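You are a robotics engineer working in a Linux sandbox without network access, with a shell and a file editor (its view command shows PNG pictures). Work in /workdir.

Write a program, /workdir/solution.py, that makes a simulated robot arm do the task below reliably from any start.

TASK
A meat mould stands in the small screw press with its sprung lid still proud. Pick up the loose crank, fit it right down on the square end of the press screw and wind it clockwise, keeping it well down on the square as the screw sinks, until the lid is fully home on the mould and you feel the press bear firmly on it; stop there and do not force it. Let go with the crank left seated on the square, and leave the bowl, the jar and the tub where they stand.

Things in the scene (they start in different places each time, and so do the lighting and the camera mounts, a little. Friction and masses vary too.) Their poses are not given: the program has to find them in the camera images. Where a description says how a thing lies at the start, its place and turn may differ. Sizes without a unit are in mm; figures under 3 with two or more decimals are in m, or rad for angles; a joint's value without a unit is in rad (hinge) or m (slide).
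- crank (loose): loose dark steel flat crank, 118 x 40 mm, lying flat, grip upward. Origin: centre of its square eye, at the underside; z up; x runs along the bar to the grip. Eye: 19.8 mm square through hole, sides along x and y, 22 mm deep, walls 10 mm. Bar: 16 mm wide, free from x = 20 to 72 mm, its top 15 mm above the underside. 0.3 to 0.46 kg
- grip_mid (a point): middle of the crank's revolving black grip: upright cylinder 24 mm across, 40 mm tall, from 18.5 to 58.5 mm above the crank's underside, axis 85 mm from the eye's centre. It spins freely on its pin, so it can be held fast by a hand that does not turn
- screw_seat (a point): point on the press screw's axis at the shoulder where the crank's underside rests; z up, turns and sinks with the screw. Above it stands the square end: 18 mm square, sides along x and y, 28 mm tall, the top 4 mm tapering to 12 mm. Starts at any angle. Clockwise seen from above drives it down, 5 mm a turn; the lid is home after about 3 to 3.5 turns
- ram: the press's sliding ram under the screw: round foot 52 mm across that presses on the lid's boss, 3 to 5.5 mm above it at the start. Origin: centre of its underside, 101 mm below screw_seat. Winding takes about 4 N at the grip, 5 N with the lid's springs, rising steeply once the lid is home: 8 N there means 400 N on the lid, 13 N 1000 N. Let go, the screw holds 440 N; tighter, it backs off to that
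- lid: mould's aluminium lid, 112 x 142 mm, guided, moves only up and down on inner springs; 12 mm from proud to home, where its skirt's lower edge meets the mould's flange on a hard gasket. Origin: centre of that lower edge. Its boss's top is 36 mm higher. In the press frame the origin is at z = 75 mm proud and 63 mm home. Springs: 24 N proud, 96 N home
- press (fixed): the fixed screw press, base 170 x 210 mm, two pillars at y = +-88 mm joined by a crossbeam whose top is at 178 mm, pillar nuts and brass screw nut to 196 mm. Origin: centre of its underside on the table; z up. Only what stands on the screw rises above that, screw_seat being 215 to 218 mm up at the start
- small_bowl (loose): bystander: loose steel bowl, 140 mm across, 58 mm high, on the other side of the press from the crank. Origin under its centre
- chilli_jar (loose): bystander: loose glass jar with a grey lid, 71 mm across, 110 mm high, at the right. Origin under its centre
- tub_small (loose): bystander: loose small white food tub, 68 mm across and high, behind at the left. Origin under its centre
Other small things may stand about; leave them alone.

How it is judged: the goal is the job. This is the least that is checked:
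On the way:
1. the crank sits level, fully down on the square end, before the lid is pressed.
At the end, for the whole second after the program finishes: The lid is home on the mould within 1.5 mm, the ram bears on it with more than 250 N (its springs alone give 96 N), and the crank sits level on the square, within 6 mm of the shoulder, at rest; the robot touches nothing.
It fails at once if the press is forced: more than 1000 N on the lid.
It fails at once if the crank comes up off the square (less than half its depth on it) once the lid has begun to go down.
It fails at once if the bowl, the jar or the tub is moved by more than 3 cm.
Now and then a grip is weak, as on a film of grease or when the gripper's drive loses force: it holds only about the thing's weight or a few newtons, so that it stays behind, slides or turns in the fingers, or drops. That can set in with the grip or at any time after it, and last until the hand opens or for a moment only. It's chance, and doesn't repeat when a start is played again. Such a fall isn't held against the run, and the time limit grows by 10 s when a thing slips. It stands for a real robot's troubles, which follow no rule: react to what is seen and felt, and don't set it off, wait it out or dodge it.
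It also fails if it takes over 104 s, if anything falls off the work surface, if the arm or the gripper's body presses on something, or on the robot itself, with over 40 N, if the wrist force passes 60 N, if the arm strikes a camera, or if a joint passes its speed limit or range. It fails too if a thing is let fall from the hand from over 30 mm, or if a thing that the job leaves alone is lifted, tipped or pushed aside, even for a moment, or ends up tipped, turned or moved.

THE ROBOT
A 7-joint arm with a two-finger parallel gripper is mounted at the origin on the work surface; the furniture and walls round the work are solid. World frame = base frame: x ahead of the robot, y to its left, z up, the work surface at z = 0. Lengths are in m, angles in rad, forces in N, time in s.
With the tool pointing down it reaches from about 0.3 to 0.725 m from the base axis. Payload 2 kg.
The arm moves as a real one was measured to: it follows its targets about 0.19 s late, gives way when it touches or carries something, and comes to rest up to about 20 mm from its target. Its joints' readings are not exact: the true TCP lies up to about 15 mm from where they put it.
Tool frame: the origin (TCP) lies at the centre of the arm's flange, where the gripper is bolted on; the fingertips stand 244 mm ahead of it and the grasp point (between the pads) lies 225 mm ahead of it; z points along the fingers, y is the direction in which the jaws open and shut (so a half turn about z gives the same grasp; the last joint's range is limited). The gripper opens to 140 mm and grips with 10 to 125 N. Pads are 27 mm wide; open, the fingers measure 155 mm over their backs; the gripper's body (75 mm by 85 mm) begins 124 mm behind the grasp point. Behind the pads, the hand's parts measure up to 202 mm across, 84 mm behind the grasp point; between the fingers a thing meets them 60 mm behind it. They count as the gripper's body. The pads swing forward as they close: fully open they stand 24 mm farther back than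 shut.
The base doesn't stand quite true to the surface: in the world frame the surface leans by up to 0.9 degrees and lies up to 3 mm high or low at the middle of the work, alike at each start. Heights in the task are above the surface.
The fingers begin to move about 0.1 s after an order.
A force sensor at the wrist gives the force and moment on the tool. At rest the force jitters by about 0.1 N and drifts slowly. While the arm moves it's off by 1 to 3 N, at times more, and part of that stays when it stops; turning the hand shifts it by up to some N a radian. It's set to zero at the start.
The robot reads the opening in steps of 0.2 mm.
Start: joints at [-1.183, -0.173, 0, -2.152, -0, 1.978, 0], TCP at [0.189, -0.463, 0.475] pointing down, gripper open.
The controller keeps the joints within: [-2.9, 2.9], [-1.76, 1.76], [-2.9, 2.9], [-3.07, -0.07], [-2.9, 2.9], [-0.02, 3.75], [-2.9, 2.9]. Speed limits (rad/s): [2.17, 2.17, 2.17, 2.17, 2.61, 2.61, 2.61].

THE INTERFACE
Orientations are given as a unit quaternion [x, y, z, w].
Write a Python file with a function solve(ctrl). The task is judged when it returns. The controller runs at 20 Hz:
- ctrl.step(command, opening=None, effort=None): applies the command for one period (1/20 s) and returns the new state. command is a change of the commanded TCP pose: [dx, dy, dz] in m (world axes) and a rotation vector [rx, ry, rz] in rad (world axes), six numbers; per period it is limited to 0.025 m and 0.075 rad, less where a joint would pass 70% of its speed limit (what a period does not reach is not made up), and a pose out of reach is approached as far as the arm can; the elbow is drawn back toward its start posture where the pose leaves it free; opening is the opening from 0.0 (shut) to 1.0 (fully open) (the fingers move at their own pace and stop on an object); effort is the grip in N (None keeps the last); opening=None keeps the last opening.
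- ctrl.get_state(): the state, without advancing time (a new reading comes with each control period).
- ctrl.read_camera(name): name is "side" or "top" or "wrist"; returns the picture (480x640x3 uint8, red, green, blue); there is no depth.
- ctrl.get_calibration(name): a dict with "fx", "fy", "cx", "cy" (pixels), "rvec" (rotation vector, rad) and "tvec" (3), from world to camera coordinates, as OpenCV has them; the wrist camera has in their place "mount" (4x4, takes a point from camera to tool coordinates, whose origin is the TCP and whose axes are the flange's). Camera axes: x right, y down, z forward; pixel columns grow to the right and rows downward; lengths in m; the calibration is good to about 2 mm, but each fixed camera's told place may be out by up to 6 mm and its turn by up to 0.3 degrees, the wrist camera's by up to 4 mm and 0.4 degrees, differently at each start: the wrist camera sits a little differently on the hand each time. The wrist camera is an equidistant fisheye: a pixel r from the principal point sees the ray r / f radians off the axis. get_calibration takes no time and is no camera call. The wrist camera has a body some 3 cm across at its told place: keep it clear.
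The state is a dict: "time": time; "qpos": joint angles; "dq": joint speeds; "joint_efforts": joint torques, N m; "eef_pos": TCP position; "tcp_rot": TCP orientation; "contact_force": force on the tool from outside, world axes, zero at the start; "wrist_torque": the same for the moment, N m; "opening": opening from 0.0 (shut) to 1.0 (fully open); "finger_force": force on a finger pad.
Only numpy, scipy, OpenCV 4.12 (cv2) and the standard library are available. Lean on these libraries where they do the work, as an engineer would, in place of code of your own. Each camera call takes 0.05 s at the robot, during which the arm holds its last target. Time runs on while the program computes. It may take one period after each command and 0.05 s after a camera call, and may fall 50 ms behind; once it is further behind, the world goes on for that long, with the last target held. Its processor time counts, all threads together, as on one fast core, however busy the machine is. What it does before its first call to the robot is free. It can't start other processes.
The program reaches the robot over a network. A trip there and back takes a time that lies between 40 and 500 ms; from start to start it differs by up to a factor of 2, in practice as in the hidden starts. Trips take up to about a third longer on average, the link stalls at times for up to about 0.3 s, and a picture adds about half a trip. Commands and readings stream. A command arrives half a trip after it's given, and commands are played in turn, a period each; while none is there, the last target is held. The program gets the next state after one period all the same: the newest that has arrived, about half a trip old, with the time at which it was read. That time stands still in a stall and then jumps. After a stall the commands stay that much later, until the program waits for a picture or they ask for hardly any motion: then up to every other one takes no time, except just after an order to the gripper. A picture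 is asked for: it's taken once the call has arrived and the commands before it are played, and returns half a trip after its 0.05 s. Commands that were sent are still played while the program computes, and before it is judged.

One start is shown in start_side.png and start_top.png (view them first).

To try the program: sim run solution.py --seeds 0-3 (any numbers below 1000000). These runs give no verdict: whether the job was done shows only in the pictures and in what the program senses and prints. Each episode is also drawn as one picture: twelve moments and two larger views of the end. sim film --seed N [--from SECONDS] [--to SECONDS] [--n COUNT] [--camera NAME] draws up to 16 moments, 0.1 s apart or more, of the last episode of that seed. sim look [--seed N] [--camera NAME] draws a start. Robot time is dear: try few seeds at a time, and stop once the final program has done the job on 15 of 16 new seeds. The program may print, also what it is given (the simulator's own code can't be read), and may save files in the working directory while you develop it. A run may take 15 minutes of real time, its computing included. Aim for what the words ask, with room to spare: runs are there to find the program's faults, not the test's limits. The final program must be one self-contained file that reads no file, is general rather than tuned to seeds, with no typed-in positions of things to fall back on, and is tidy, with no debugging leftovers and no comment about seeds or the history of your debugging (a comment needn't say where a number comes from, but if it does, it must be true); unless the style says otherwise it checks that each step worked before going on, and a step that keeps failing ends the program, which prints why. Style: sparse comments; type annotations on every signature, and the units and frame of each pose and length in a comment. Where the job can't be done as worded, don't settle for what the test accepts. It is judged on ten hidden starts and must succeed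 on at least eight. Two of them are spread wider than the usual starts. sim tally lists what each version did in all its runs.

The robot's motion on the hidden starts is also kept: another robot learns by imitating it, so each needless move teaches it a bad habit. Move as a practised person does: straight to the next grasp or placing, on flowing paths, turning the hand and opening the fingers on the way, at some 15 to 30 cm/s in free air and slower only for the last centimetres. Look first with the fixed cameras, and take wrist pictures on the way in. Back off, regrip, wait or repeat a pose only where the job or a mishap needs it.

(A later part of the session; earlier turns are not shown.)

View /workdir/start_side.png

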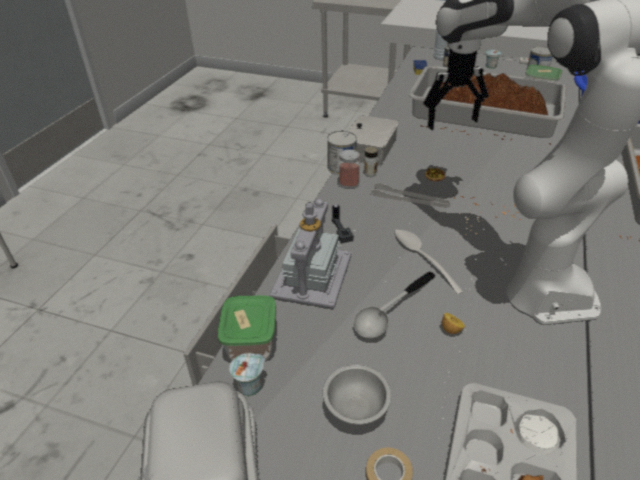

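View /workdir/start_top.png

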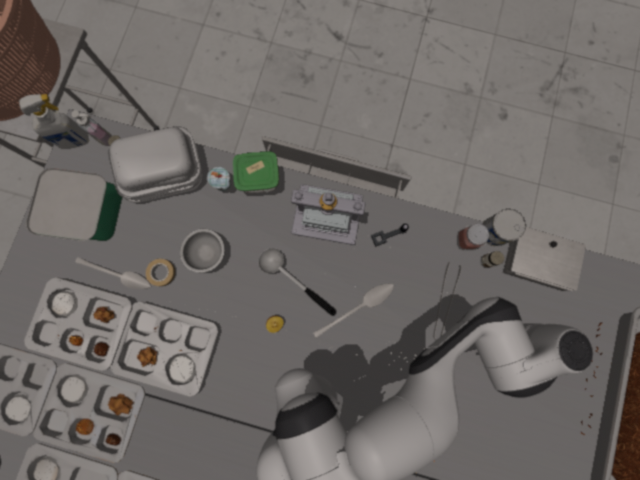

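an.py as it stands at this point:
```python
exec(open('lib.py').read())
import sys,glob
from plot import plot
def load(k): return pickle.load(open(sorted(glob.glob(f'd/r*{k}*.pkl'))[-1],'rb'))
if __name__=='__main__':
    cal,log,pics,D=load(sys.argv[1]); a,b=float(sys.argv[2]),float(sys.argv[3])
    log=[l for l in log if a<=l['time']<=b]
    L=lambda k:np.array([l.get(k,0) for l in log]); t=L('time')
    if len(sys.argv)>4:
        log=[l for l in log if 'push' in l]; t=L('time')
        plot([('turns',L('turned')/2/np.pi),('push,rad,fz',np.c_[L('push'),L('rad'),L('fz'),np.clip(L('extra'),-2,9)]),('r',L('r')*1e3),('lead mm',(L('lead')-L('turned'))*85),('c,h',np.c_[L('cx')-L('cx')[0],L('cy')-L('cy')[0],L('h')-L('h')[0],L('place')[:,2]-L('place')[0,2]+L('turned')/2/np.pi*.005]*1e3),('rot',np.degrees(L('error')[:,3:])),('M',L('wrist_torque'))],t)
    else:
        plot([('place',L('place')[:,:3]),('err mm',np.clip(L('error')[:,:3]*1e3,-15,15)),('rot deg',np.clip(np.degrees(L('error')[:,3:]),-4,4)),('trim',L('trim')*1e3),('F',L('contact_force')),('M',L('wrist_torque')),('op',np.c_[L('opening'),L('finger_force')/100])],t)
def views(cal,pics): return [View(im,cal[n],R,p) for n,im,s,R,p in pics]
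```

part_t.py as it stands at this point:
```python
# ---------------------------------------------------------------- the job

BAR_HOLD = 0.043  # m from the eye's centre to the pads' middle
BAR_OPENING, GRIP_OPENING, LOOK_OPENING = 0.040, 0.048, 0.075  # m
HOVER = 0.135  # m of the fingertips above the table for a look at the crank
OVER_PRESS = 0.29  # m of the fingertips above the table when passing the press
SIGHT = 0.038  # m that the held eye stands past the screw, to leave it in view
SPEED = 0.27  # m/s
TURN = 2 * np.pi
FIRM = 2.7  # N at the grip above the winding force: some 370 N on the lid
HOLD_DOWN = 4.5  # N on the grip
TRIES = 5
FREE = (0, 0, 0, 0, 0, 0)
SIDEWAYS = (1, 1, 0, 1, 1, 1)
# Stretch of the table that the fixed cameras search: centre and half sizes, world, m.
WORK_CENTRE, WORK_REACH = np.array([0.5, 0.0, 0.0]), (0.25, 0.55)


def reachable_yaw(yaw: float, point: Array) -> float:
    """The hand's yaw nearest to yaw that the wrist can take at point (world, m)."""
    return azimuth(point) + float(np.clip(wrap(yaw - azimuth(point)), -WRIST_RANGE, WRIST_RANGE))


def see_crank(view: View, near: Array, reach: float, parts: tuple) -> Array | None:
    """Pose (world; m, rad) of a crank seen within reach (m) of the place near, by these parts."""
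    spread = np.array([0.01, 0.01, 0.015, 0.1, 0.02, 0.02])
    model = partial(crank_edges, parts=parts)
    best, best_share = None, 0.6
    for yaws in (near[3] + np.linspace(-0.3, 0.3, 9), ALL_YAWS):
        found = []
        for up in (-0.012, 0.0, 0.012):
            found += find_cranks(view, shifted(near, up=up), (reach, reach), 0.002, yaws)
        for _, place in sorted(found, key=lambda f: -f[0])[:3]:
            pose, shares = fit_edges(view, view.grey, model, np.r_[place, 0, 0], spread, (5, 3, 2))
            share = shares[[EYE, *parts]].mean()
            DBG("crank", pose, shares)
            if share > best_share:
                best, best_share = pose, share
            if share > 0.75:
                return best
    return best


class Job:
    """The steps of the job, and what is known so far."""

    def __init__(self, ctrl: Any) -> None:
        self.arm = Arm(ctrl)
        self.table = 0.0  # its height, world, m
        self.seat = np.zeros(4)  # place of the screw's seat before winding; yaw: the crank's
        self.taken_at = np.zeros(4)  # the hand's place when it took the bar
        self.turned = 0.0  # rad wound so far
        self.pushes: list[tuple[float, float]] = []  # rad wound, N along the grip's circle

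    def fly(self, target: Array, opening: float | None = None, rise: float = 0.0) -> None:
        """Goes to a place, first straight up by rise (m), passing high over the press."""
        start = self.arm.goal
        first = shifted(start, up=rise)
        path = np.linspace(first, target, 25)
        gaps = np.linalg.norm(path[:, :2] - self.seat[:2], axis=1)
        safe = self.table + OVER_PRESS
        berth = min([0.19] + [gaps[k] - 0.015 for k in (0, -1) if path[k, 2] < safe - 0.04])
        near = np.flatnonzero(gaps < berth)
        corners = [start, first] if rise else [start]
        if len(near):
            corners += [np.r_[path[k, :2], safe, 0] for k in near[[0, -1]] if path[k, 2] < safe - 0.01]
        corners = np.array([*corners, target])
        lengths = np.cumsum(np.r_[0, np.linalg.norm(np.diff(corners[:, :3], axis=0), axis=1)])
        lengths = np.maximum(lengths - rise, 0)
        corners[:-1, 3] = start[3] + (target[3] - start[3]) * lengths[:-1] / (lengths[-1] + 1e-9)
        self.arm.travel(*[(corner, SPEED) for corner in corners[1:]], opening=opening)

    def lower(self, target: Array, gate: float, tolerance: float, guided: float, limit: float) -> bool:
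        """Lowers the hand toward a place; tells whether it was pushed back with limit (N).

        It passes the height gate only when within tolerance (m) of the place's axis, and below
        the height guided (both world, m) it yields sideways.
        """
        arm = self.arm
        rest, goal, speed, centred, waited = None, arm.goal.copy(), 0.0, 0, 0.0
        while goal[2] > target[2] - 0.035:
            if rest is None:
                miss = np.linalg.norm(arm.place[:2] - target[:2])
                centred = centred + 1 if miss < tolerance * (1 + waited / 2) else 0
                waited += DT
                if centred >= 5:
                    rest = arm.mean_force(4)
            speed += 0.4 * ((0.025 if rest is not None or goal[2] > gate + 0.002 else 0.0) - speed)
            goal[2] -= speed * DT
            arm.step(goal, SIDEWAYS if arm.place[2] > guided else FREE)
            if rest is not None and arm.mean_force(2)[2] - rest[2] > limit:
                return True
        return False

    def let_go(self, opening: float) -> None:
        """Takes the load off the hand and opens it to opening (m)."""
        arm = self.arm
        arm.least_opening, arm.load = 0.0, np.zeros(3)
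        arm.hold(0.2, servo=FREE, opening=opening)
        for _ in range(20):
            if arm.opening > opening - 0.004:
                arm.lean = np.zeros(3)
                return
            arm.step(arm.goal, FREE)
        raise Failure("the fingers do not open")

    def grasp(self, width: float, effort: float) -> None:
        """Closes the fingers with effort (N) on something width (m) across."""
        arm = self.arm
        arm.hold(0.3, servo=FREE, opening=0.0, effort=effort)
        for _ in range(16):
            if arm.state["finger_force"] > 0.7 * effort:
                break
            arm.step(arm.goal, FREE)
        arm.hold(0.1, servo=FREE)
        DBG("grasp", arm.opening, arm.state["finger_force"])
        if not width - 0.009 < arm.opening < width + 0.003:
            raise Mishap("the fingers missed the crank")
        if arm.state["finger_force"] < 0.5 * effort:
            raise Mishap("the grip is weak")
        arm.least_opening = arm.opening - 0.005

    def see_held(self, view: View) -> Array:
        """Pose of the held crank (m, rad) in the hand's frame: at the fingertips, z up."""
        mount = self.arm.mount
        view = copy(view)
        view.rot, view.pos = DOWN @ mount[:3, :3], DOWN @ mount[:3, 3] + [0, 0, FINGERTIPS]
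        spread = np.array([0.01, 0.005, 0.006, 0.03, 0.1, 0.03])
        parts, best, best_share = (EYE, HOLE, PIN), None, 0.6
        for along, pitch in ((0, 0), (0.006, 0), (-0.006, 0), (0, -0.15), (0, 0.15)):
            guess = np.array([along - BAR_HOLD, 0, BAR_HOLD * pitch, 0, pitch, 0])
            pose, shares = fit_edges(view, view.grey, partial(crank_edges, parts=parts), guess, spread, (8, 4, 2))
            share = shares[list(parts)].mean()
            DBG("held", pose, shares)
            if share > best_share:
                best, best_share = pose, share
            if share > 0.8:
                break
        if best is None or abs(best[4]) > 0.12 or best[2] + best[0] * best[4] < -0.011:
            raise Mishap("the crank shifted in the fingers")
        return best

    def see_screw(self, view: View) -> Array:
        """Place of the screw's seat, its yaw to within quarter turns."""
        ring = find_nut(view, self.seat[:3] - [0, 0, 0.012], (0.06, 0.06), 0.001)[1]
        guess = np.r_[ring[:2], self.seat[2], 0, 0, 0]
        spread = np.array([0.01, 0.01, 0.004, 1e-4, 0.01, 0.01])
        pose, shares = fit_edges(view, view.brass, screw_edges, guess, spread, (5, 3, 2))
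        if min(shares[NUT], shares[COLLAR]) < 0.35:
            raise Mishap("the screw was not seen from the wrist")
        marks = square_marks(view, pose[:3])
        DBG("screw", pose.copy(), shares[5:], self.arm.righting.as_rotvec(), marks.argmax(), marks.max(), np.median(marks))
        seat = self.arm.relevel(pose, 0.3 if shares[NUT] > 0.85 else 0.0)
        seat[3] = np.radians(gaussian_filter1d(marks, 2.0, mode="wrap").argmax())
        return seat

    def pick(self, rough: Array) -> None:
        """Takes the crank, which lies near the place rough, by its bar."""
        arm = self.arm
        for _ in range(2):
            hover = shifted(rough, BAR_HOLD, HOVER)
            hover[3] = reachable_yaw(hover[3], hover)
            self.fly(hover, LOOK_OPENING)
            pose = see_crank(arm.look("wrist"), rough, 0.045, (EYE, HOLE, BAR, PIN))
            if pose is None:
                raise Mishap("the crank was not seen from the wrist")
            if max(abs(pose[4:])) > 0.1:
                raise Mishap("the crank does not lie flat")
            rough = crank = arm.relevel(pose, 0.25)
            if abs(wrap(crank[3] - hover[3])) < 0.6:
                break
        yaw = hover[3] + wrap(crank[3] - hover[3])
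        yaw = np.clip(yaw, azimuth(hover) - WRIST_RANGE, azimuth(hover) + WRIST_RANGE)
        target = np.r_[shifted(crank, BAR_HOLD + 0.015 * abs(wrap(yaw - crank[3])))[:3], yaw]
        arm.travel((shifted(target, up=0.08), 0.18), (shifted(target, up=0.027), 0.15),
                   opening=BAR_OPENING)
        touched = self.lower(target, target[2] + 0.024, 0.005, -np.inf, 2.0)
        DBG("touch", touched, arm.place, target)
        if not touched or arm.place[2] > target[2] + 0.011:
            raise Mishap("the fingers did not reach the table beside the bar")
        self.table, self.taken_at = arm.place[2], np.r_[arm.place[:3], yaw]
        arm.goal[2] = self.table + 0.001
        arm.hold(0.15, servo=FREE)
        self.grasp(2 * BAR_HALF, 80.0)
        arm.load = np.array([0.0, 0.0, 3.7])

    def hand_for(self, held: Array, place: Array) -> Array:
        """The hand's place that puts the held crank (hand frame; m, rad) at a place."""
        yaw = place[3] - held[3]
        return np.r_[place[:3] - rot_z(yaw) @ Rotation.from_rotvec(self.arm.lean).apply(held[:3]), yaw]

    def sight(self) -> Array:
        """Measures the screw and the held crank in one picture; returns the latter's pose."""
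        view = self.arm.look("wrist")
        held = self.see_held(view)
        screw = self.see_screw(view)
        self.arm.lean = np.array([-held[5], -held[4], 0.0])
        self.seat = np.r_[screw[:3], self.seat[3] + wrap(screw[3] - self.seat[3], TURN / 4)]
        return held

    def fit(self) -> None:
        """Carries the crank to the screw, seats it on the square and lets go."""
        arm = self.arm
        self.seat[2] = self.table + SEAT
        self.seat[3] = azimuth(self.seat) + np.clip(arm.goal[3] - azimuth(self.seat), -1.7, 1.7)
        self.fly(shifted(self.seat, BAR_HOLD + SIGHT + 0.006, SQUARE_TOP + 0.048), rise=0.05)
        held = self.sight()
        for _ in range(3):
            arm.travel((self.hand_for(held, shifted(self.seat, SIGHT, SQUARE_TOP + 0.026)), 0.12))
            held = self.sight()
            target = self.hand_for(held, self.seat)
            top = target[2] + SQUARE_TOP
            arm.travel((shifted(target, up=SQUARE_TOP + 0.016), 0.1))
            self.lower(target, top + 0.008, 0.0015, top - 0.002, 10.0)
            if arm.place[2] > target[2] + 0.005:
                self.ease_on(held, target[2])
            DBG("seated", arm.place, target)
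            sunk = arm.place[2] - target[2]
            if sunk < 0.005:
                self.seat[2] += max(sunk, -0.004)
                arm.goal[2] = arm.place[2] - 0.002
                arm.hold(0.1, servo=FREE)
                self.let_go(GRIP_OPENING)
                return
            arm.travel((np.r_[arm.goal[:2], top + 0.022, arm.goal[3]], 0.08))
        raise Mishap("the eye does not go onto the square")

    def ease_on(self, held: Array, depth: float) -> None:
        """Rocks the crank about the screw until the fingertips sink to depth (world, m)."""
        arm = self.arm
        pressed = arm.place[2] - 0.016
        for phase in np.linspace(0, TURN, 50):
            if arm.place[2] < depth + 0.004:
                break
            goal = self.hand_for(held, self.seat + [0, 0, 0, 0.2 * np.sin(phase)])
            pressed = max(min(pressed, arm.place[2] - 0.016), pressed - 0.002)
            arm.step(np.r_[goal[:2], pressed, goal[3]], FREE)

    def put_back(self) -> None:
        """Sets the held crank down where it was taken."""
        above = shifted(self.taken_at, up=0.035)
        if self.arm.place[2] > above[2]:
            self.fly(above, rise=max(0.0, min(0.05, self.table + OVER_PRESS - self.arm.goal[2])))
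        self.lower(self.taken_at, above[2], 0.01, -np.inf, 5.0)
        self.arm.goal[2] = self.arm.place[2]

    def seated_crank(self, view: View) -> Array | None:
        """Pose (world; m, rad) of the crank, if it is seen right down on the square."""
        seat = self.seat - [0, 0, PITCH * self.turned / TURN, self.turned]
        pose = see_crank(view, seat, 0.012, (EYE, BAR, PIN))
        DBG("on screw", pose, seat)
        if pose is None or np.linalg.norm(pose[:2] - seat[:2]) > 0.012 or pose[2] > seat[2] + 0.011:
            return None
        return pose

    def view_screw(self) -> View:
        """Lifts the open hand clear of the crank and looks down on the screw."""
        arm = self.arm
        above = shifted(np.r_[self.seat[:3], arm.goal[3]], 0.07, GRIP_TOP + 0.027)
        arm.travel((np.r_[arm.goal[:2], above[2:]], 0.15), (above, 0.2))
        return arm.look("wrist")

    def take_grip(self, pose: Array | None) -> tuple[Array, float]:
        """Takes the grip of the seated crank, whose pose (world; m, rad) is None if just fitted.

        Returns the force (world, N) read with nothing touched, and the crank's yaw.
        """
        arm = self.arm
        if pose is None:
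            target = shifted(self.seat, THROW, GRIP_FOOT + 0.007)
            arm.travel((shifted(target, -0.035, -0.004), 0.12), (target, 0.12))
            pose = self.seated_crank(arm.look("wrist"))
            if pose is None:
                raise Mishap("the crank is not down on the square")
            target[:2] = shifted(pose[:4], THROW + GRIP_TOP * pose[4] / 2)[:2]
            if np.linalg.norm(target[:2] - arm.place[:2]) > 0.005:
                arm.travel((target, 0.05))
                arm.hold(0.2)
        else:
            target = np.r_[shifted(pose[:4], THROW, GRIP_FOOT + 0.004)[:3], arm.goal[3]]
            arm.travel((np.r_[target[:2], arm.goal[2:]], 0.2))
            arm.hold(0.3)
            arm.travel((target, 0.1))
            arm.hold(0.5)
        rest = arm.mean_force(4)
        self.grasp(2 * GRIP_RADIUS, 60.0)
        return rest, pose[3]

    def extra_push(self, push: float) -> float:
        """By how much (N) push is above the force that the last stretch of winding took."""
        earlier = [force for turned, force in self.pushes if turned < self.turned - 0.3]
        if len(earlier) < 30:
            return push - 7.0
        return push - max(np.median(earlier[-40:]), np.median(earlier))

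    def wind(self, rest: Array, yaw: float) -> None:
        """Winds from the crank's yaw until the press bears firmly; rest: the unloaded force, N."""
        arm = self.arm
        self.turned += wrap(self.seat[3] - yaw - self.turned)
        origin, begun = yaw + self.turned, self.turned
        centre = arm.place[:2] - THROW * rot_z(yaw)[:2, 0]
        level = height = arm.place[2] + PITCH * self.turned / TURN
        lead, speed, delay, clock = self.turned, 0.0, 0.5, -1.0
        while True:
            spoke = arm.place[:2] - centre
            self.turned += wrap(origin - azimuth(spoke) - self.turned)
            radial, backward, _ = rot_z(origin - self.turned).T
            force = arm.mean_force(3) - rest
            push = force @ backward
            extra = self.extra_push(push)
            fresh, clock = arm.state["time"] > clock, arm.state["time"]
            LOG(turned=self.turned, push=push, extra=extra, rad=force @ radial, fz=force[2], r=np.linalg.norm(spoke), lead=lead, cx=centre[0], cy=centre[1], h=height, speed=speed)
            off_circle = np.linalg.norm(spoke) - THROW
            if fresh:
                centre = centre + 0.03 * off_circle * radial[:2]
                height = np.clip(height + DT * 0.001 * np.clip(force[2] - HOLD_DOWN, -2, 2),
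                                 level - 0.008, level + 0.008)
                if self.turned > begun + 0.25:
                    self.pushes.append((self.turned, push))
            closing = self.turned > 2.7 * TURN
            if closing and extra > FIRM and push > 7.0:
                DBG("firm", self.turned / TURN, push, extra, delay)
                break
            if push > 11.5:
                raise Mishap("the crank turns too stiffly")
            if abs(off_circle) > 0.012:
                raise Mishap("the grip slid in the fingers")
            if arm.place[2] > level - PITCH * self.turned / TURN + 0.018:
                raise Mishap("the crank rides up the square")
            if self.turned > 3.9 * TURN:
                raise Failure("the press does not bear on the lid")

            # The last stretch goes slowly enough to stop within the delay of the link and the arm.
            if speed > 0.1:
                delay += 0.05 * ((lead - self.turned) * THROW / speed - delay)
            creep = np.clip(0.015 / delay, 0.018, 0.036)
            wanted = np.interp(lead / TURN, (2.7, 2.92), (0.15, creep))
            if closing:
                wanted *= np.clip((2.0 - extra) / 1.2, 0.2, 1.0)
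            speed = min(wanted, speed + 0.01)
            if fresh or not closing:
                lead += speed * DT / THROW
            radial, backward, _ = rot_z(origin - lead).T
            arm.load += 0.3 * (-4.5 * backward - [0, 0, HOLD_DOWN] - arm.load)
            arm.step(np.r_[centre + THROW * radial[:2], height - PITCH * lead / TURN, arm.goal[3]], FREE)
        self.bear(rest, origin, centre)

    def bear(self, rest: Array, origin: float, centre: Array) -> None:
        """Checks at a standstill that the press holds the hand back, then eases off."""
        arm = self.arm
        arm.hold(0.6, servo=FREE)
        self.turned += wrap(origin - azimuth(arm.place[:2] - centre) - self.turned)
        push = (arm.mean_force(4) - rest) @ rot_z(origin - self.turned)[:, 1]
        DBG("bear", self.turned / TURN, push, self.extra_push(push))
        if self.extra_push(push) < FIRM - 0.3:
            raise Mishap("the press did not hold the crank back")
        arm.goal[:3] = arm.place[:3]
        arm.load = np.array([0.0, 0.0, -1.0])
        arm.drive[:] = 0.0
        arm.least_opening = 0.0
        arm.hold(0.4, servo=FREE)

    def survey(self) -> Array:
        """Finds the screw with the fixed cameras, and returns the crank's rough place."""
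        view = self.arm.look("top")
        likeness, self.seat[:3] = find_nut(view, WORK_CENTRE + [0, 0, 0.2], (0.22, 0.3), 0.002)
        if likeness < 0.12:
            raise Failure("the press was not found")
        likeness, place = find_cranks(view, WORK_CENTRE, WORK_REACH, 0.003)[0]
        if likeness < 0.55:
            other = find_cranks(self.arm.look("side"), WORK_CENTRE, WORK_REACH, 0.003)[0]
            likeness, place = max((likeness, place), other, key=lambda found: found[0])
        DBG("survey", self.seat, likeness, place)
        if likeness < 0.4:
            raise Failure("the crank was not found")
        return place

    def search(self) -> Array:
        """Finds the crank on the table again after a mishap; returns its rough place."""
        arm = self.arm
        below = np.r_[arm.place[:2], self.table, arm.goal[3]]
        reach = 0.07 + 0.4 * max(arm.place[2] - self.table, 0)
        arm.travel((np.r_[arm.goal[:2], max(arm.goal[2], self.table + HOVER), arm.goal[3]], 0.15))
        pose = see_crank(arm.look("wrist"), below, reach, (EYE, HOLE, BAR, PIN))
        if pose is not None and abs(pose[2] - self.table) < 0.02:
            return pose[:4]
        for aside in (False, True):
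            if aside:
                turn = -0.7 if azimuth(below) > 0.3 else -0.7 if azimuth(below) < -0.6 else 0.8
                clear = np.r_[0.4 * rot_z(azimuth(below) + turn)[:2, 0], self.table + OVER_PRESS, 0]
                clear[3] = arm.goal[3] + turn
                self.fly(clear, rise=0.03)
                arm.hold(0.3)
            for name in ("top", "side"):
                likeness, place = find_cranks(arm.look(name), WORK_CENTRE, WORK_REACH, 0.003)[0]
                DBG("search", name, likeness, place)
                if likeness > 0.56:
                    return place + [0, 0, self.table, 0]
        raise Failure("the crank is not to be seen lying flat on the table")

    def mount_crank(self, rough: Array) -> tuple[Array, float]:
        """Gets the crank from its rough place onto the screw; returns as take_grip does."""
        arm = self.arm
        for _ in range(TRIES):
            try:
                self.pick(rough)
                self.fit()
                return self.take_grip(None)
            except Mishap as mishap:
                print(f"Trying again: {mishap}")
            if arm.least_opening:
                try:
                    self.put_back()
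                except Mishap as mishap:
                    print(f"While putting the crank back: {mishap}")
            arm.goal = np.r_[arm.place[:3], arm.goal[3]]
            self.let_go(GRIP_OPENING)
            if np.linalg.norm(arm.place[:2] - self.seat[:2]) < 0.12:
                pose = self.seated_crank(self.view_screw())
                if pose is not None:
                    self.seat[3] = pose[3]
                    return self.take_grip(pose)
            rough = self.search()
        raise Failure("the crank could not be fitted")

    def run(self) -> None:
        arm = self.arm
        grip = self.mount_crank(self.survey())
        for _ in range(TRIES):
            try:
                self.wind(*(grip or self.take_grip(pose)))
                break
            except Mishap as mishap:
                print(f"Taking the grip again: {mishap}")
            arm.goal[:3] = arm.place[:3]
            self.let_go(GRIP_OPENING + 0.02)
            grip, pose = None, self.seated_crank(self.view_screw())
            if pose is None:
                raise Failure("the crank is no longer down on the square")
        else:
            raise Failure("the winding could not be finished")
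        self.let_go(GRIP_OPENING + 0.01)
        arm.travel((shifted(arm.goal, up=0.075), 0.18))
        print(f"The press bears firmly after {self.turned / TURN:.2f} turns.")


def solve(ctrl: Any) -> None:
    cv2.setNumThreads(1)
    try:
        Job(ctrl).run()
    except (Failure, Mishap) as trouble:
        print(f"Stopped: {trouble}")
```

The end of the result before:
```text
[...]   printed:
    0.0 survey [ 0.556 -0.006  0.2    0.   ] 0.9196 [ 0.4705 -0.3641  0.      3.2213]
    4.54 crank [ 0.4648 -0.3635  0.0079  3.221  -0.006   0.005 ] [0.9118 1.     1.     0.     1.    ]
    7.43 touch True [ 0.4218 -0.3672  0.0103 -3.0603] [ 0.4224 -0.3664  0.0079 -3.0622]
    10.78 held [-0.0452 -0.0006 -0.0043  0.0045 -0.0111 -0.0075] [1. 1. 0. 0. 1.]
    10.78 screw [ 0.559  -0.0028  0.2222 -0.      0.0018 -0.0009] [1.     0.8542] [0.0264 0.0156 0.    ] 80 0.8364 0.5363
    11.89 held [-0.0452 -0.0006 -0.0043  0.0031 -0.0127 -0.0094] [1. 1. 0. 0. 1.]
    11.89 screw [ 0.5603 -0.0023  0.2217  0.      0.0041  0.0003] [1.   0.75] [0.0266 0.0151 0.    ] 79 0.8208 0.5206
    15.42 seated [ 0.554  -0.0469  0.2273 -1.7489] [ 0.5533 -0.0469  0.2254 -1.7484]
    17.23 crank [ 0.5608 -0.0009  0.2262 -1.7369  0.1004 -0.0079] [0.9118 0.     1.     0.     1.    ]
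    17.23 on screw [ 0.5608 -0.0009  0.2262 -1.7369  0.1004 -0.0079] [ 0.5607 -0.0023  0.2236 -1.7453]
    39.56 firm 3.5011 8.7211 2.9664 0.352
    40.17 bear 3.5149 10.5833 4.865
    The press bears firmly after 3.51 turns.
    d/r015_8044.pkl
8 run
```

```bash
cd /workdir; cat > fin.py <<'E'
exec(open('an.py').read().replace("__name__=='__main__'","0"))
from functools import partial
DBG=lambda *a:0
s=open('part_t.py').read(); exec(s[s.index('def see_crank'):s.index('class Job')])
o=[]
for k in sys.argv[1:]:
    cal,log,pics,D=load(k+'_'); v=views(cal,pics)[-1]
    f=[x for x in D if x[1]=='final']
    if not f: continue
    seat,turned=f[0][2:]; seat=seat-[0,0,PITCH*turned/2/np.pi,turned]
    p=see_crank(v,seat,.015,(EYE,BAR,PIN))
    q=[l['qpos'][6] for l in log]
    if p is None: print(k,None); p=np.r_[seat,0,0]
    p,sh=fit_edges(v,v.grey,partial(crank_edges,parts=(EYE,BAR,PIN)),p,np.array([.01,.01,.01,.1,.1,.1]),(3,2))
    print(k,(p[:3]-seat[:3])*1e3,np.degrees(p[4:]),sh,'q7',min(q),max(q))
    o.append(draw(pics[-1][1],v,placed(crank_edges(camera_in(v,p)),p)[::3],v.project(seat[:3]+[0,0,.01]),45,380,1.5))
mont(o,4)
E
python3 fin.py 004 005 006 007 008 009 010 011 012 013 014 015;python3 an.py 011_ 6 18
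```

View /workdir/m.png

View /workdir/p.png

```text
004 None
004 [-2.4386 -1.4032 -0.5195] [ 0.8772 11.2023] [0.5588 0.     0.875  0.     0.    ] q7 -1.5961739838424263 1.029257549388283e-05
005 None
005 [-4.3829 -2.0852  3.995 ] [ 4.6782 -1.5649] [0.5588 0.     0.0625 0.     0.0833] q7 -2.1880542638131204 1.5121997949322583e-05
006 [ 1.0352 -3.9423 -4.8527] [ 4.4194 -1.1   ] [0.9118 0.     0.5625 0.     1.    ] q7 -1.3778544931879056e-05 2.464028822510039
007 None
007 [ 0.8749 -0.5782 -1.469 ] [6.6387 7.4209] [0.9706 0.     0.5    0.     0.3333] q7 -1.982290867033049 5.881750300845239e-06
008 [-1.5535 -4.2841 -3.2067] [-4.5133 -6.9657] [0.7647 0.     0.6875 0.     0.4167] q7 -0.6078893602814445 1.1875894743598348
009 [-1.3801 -1.9584 -0.7542] [-3.6057  0.6348] [0.9706 0.     0.6875 0.     0.5833] q7 -1.078334920502412e-05 2.2331570820698214
010 [ -3.8873 -12.6738   2.3849] [5.0442 1.0767] [0.7353 0.     0.625  0.     0.4167] q7 -2.671252189953433 1.474018955403981e-06
011 [ 4.7939 -3.1054 -5.3091] [ -2.6688 -11.3508] [0.8529 0.     0.5    0.     0.5   ] q7 -1.4487983035338556e-05 1.7550412493355663
012 [-10.0878   1.9514   0.3236] [-3.2863 -6.0464] [0.6471 0.     0.625  0.     0.6667] q7 -0.31505936492102155 0.44775718113782803
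013 None
013 [ 0.0224 -2.2188 -0.1848] [7.0967 6.557 ] [0.7941 0.     0.75   0.     0.3333] q7 -2.3804221494676434 1.0241124320157202e-05
014 [ 1.4077 -1.6181 -2.2325] [6.9291 0.7214] [0.9412 0.     0.625  0.     1.    ] q7 -1.2633591049238575 6.436052301351759e-06
015 [ 0.4642 -4.2842 -0.1656] [ 7.4235 -1.4239] [0.5294 0.     0.5    0.     1.    ] q7 -4.414055938032222e-06 2.387529855710506
```

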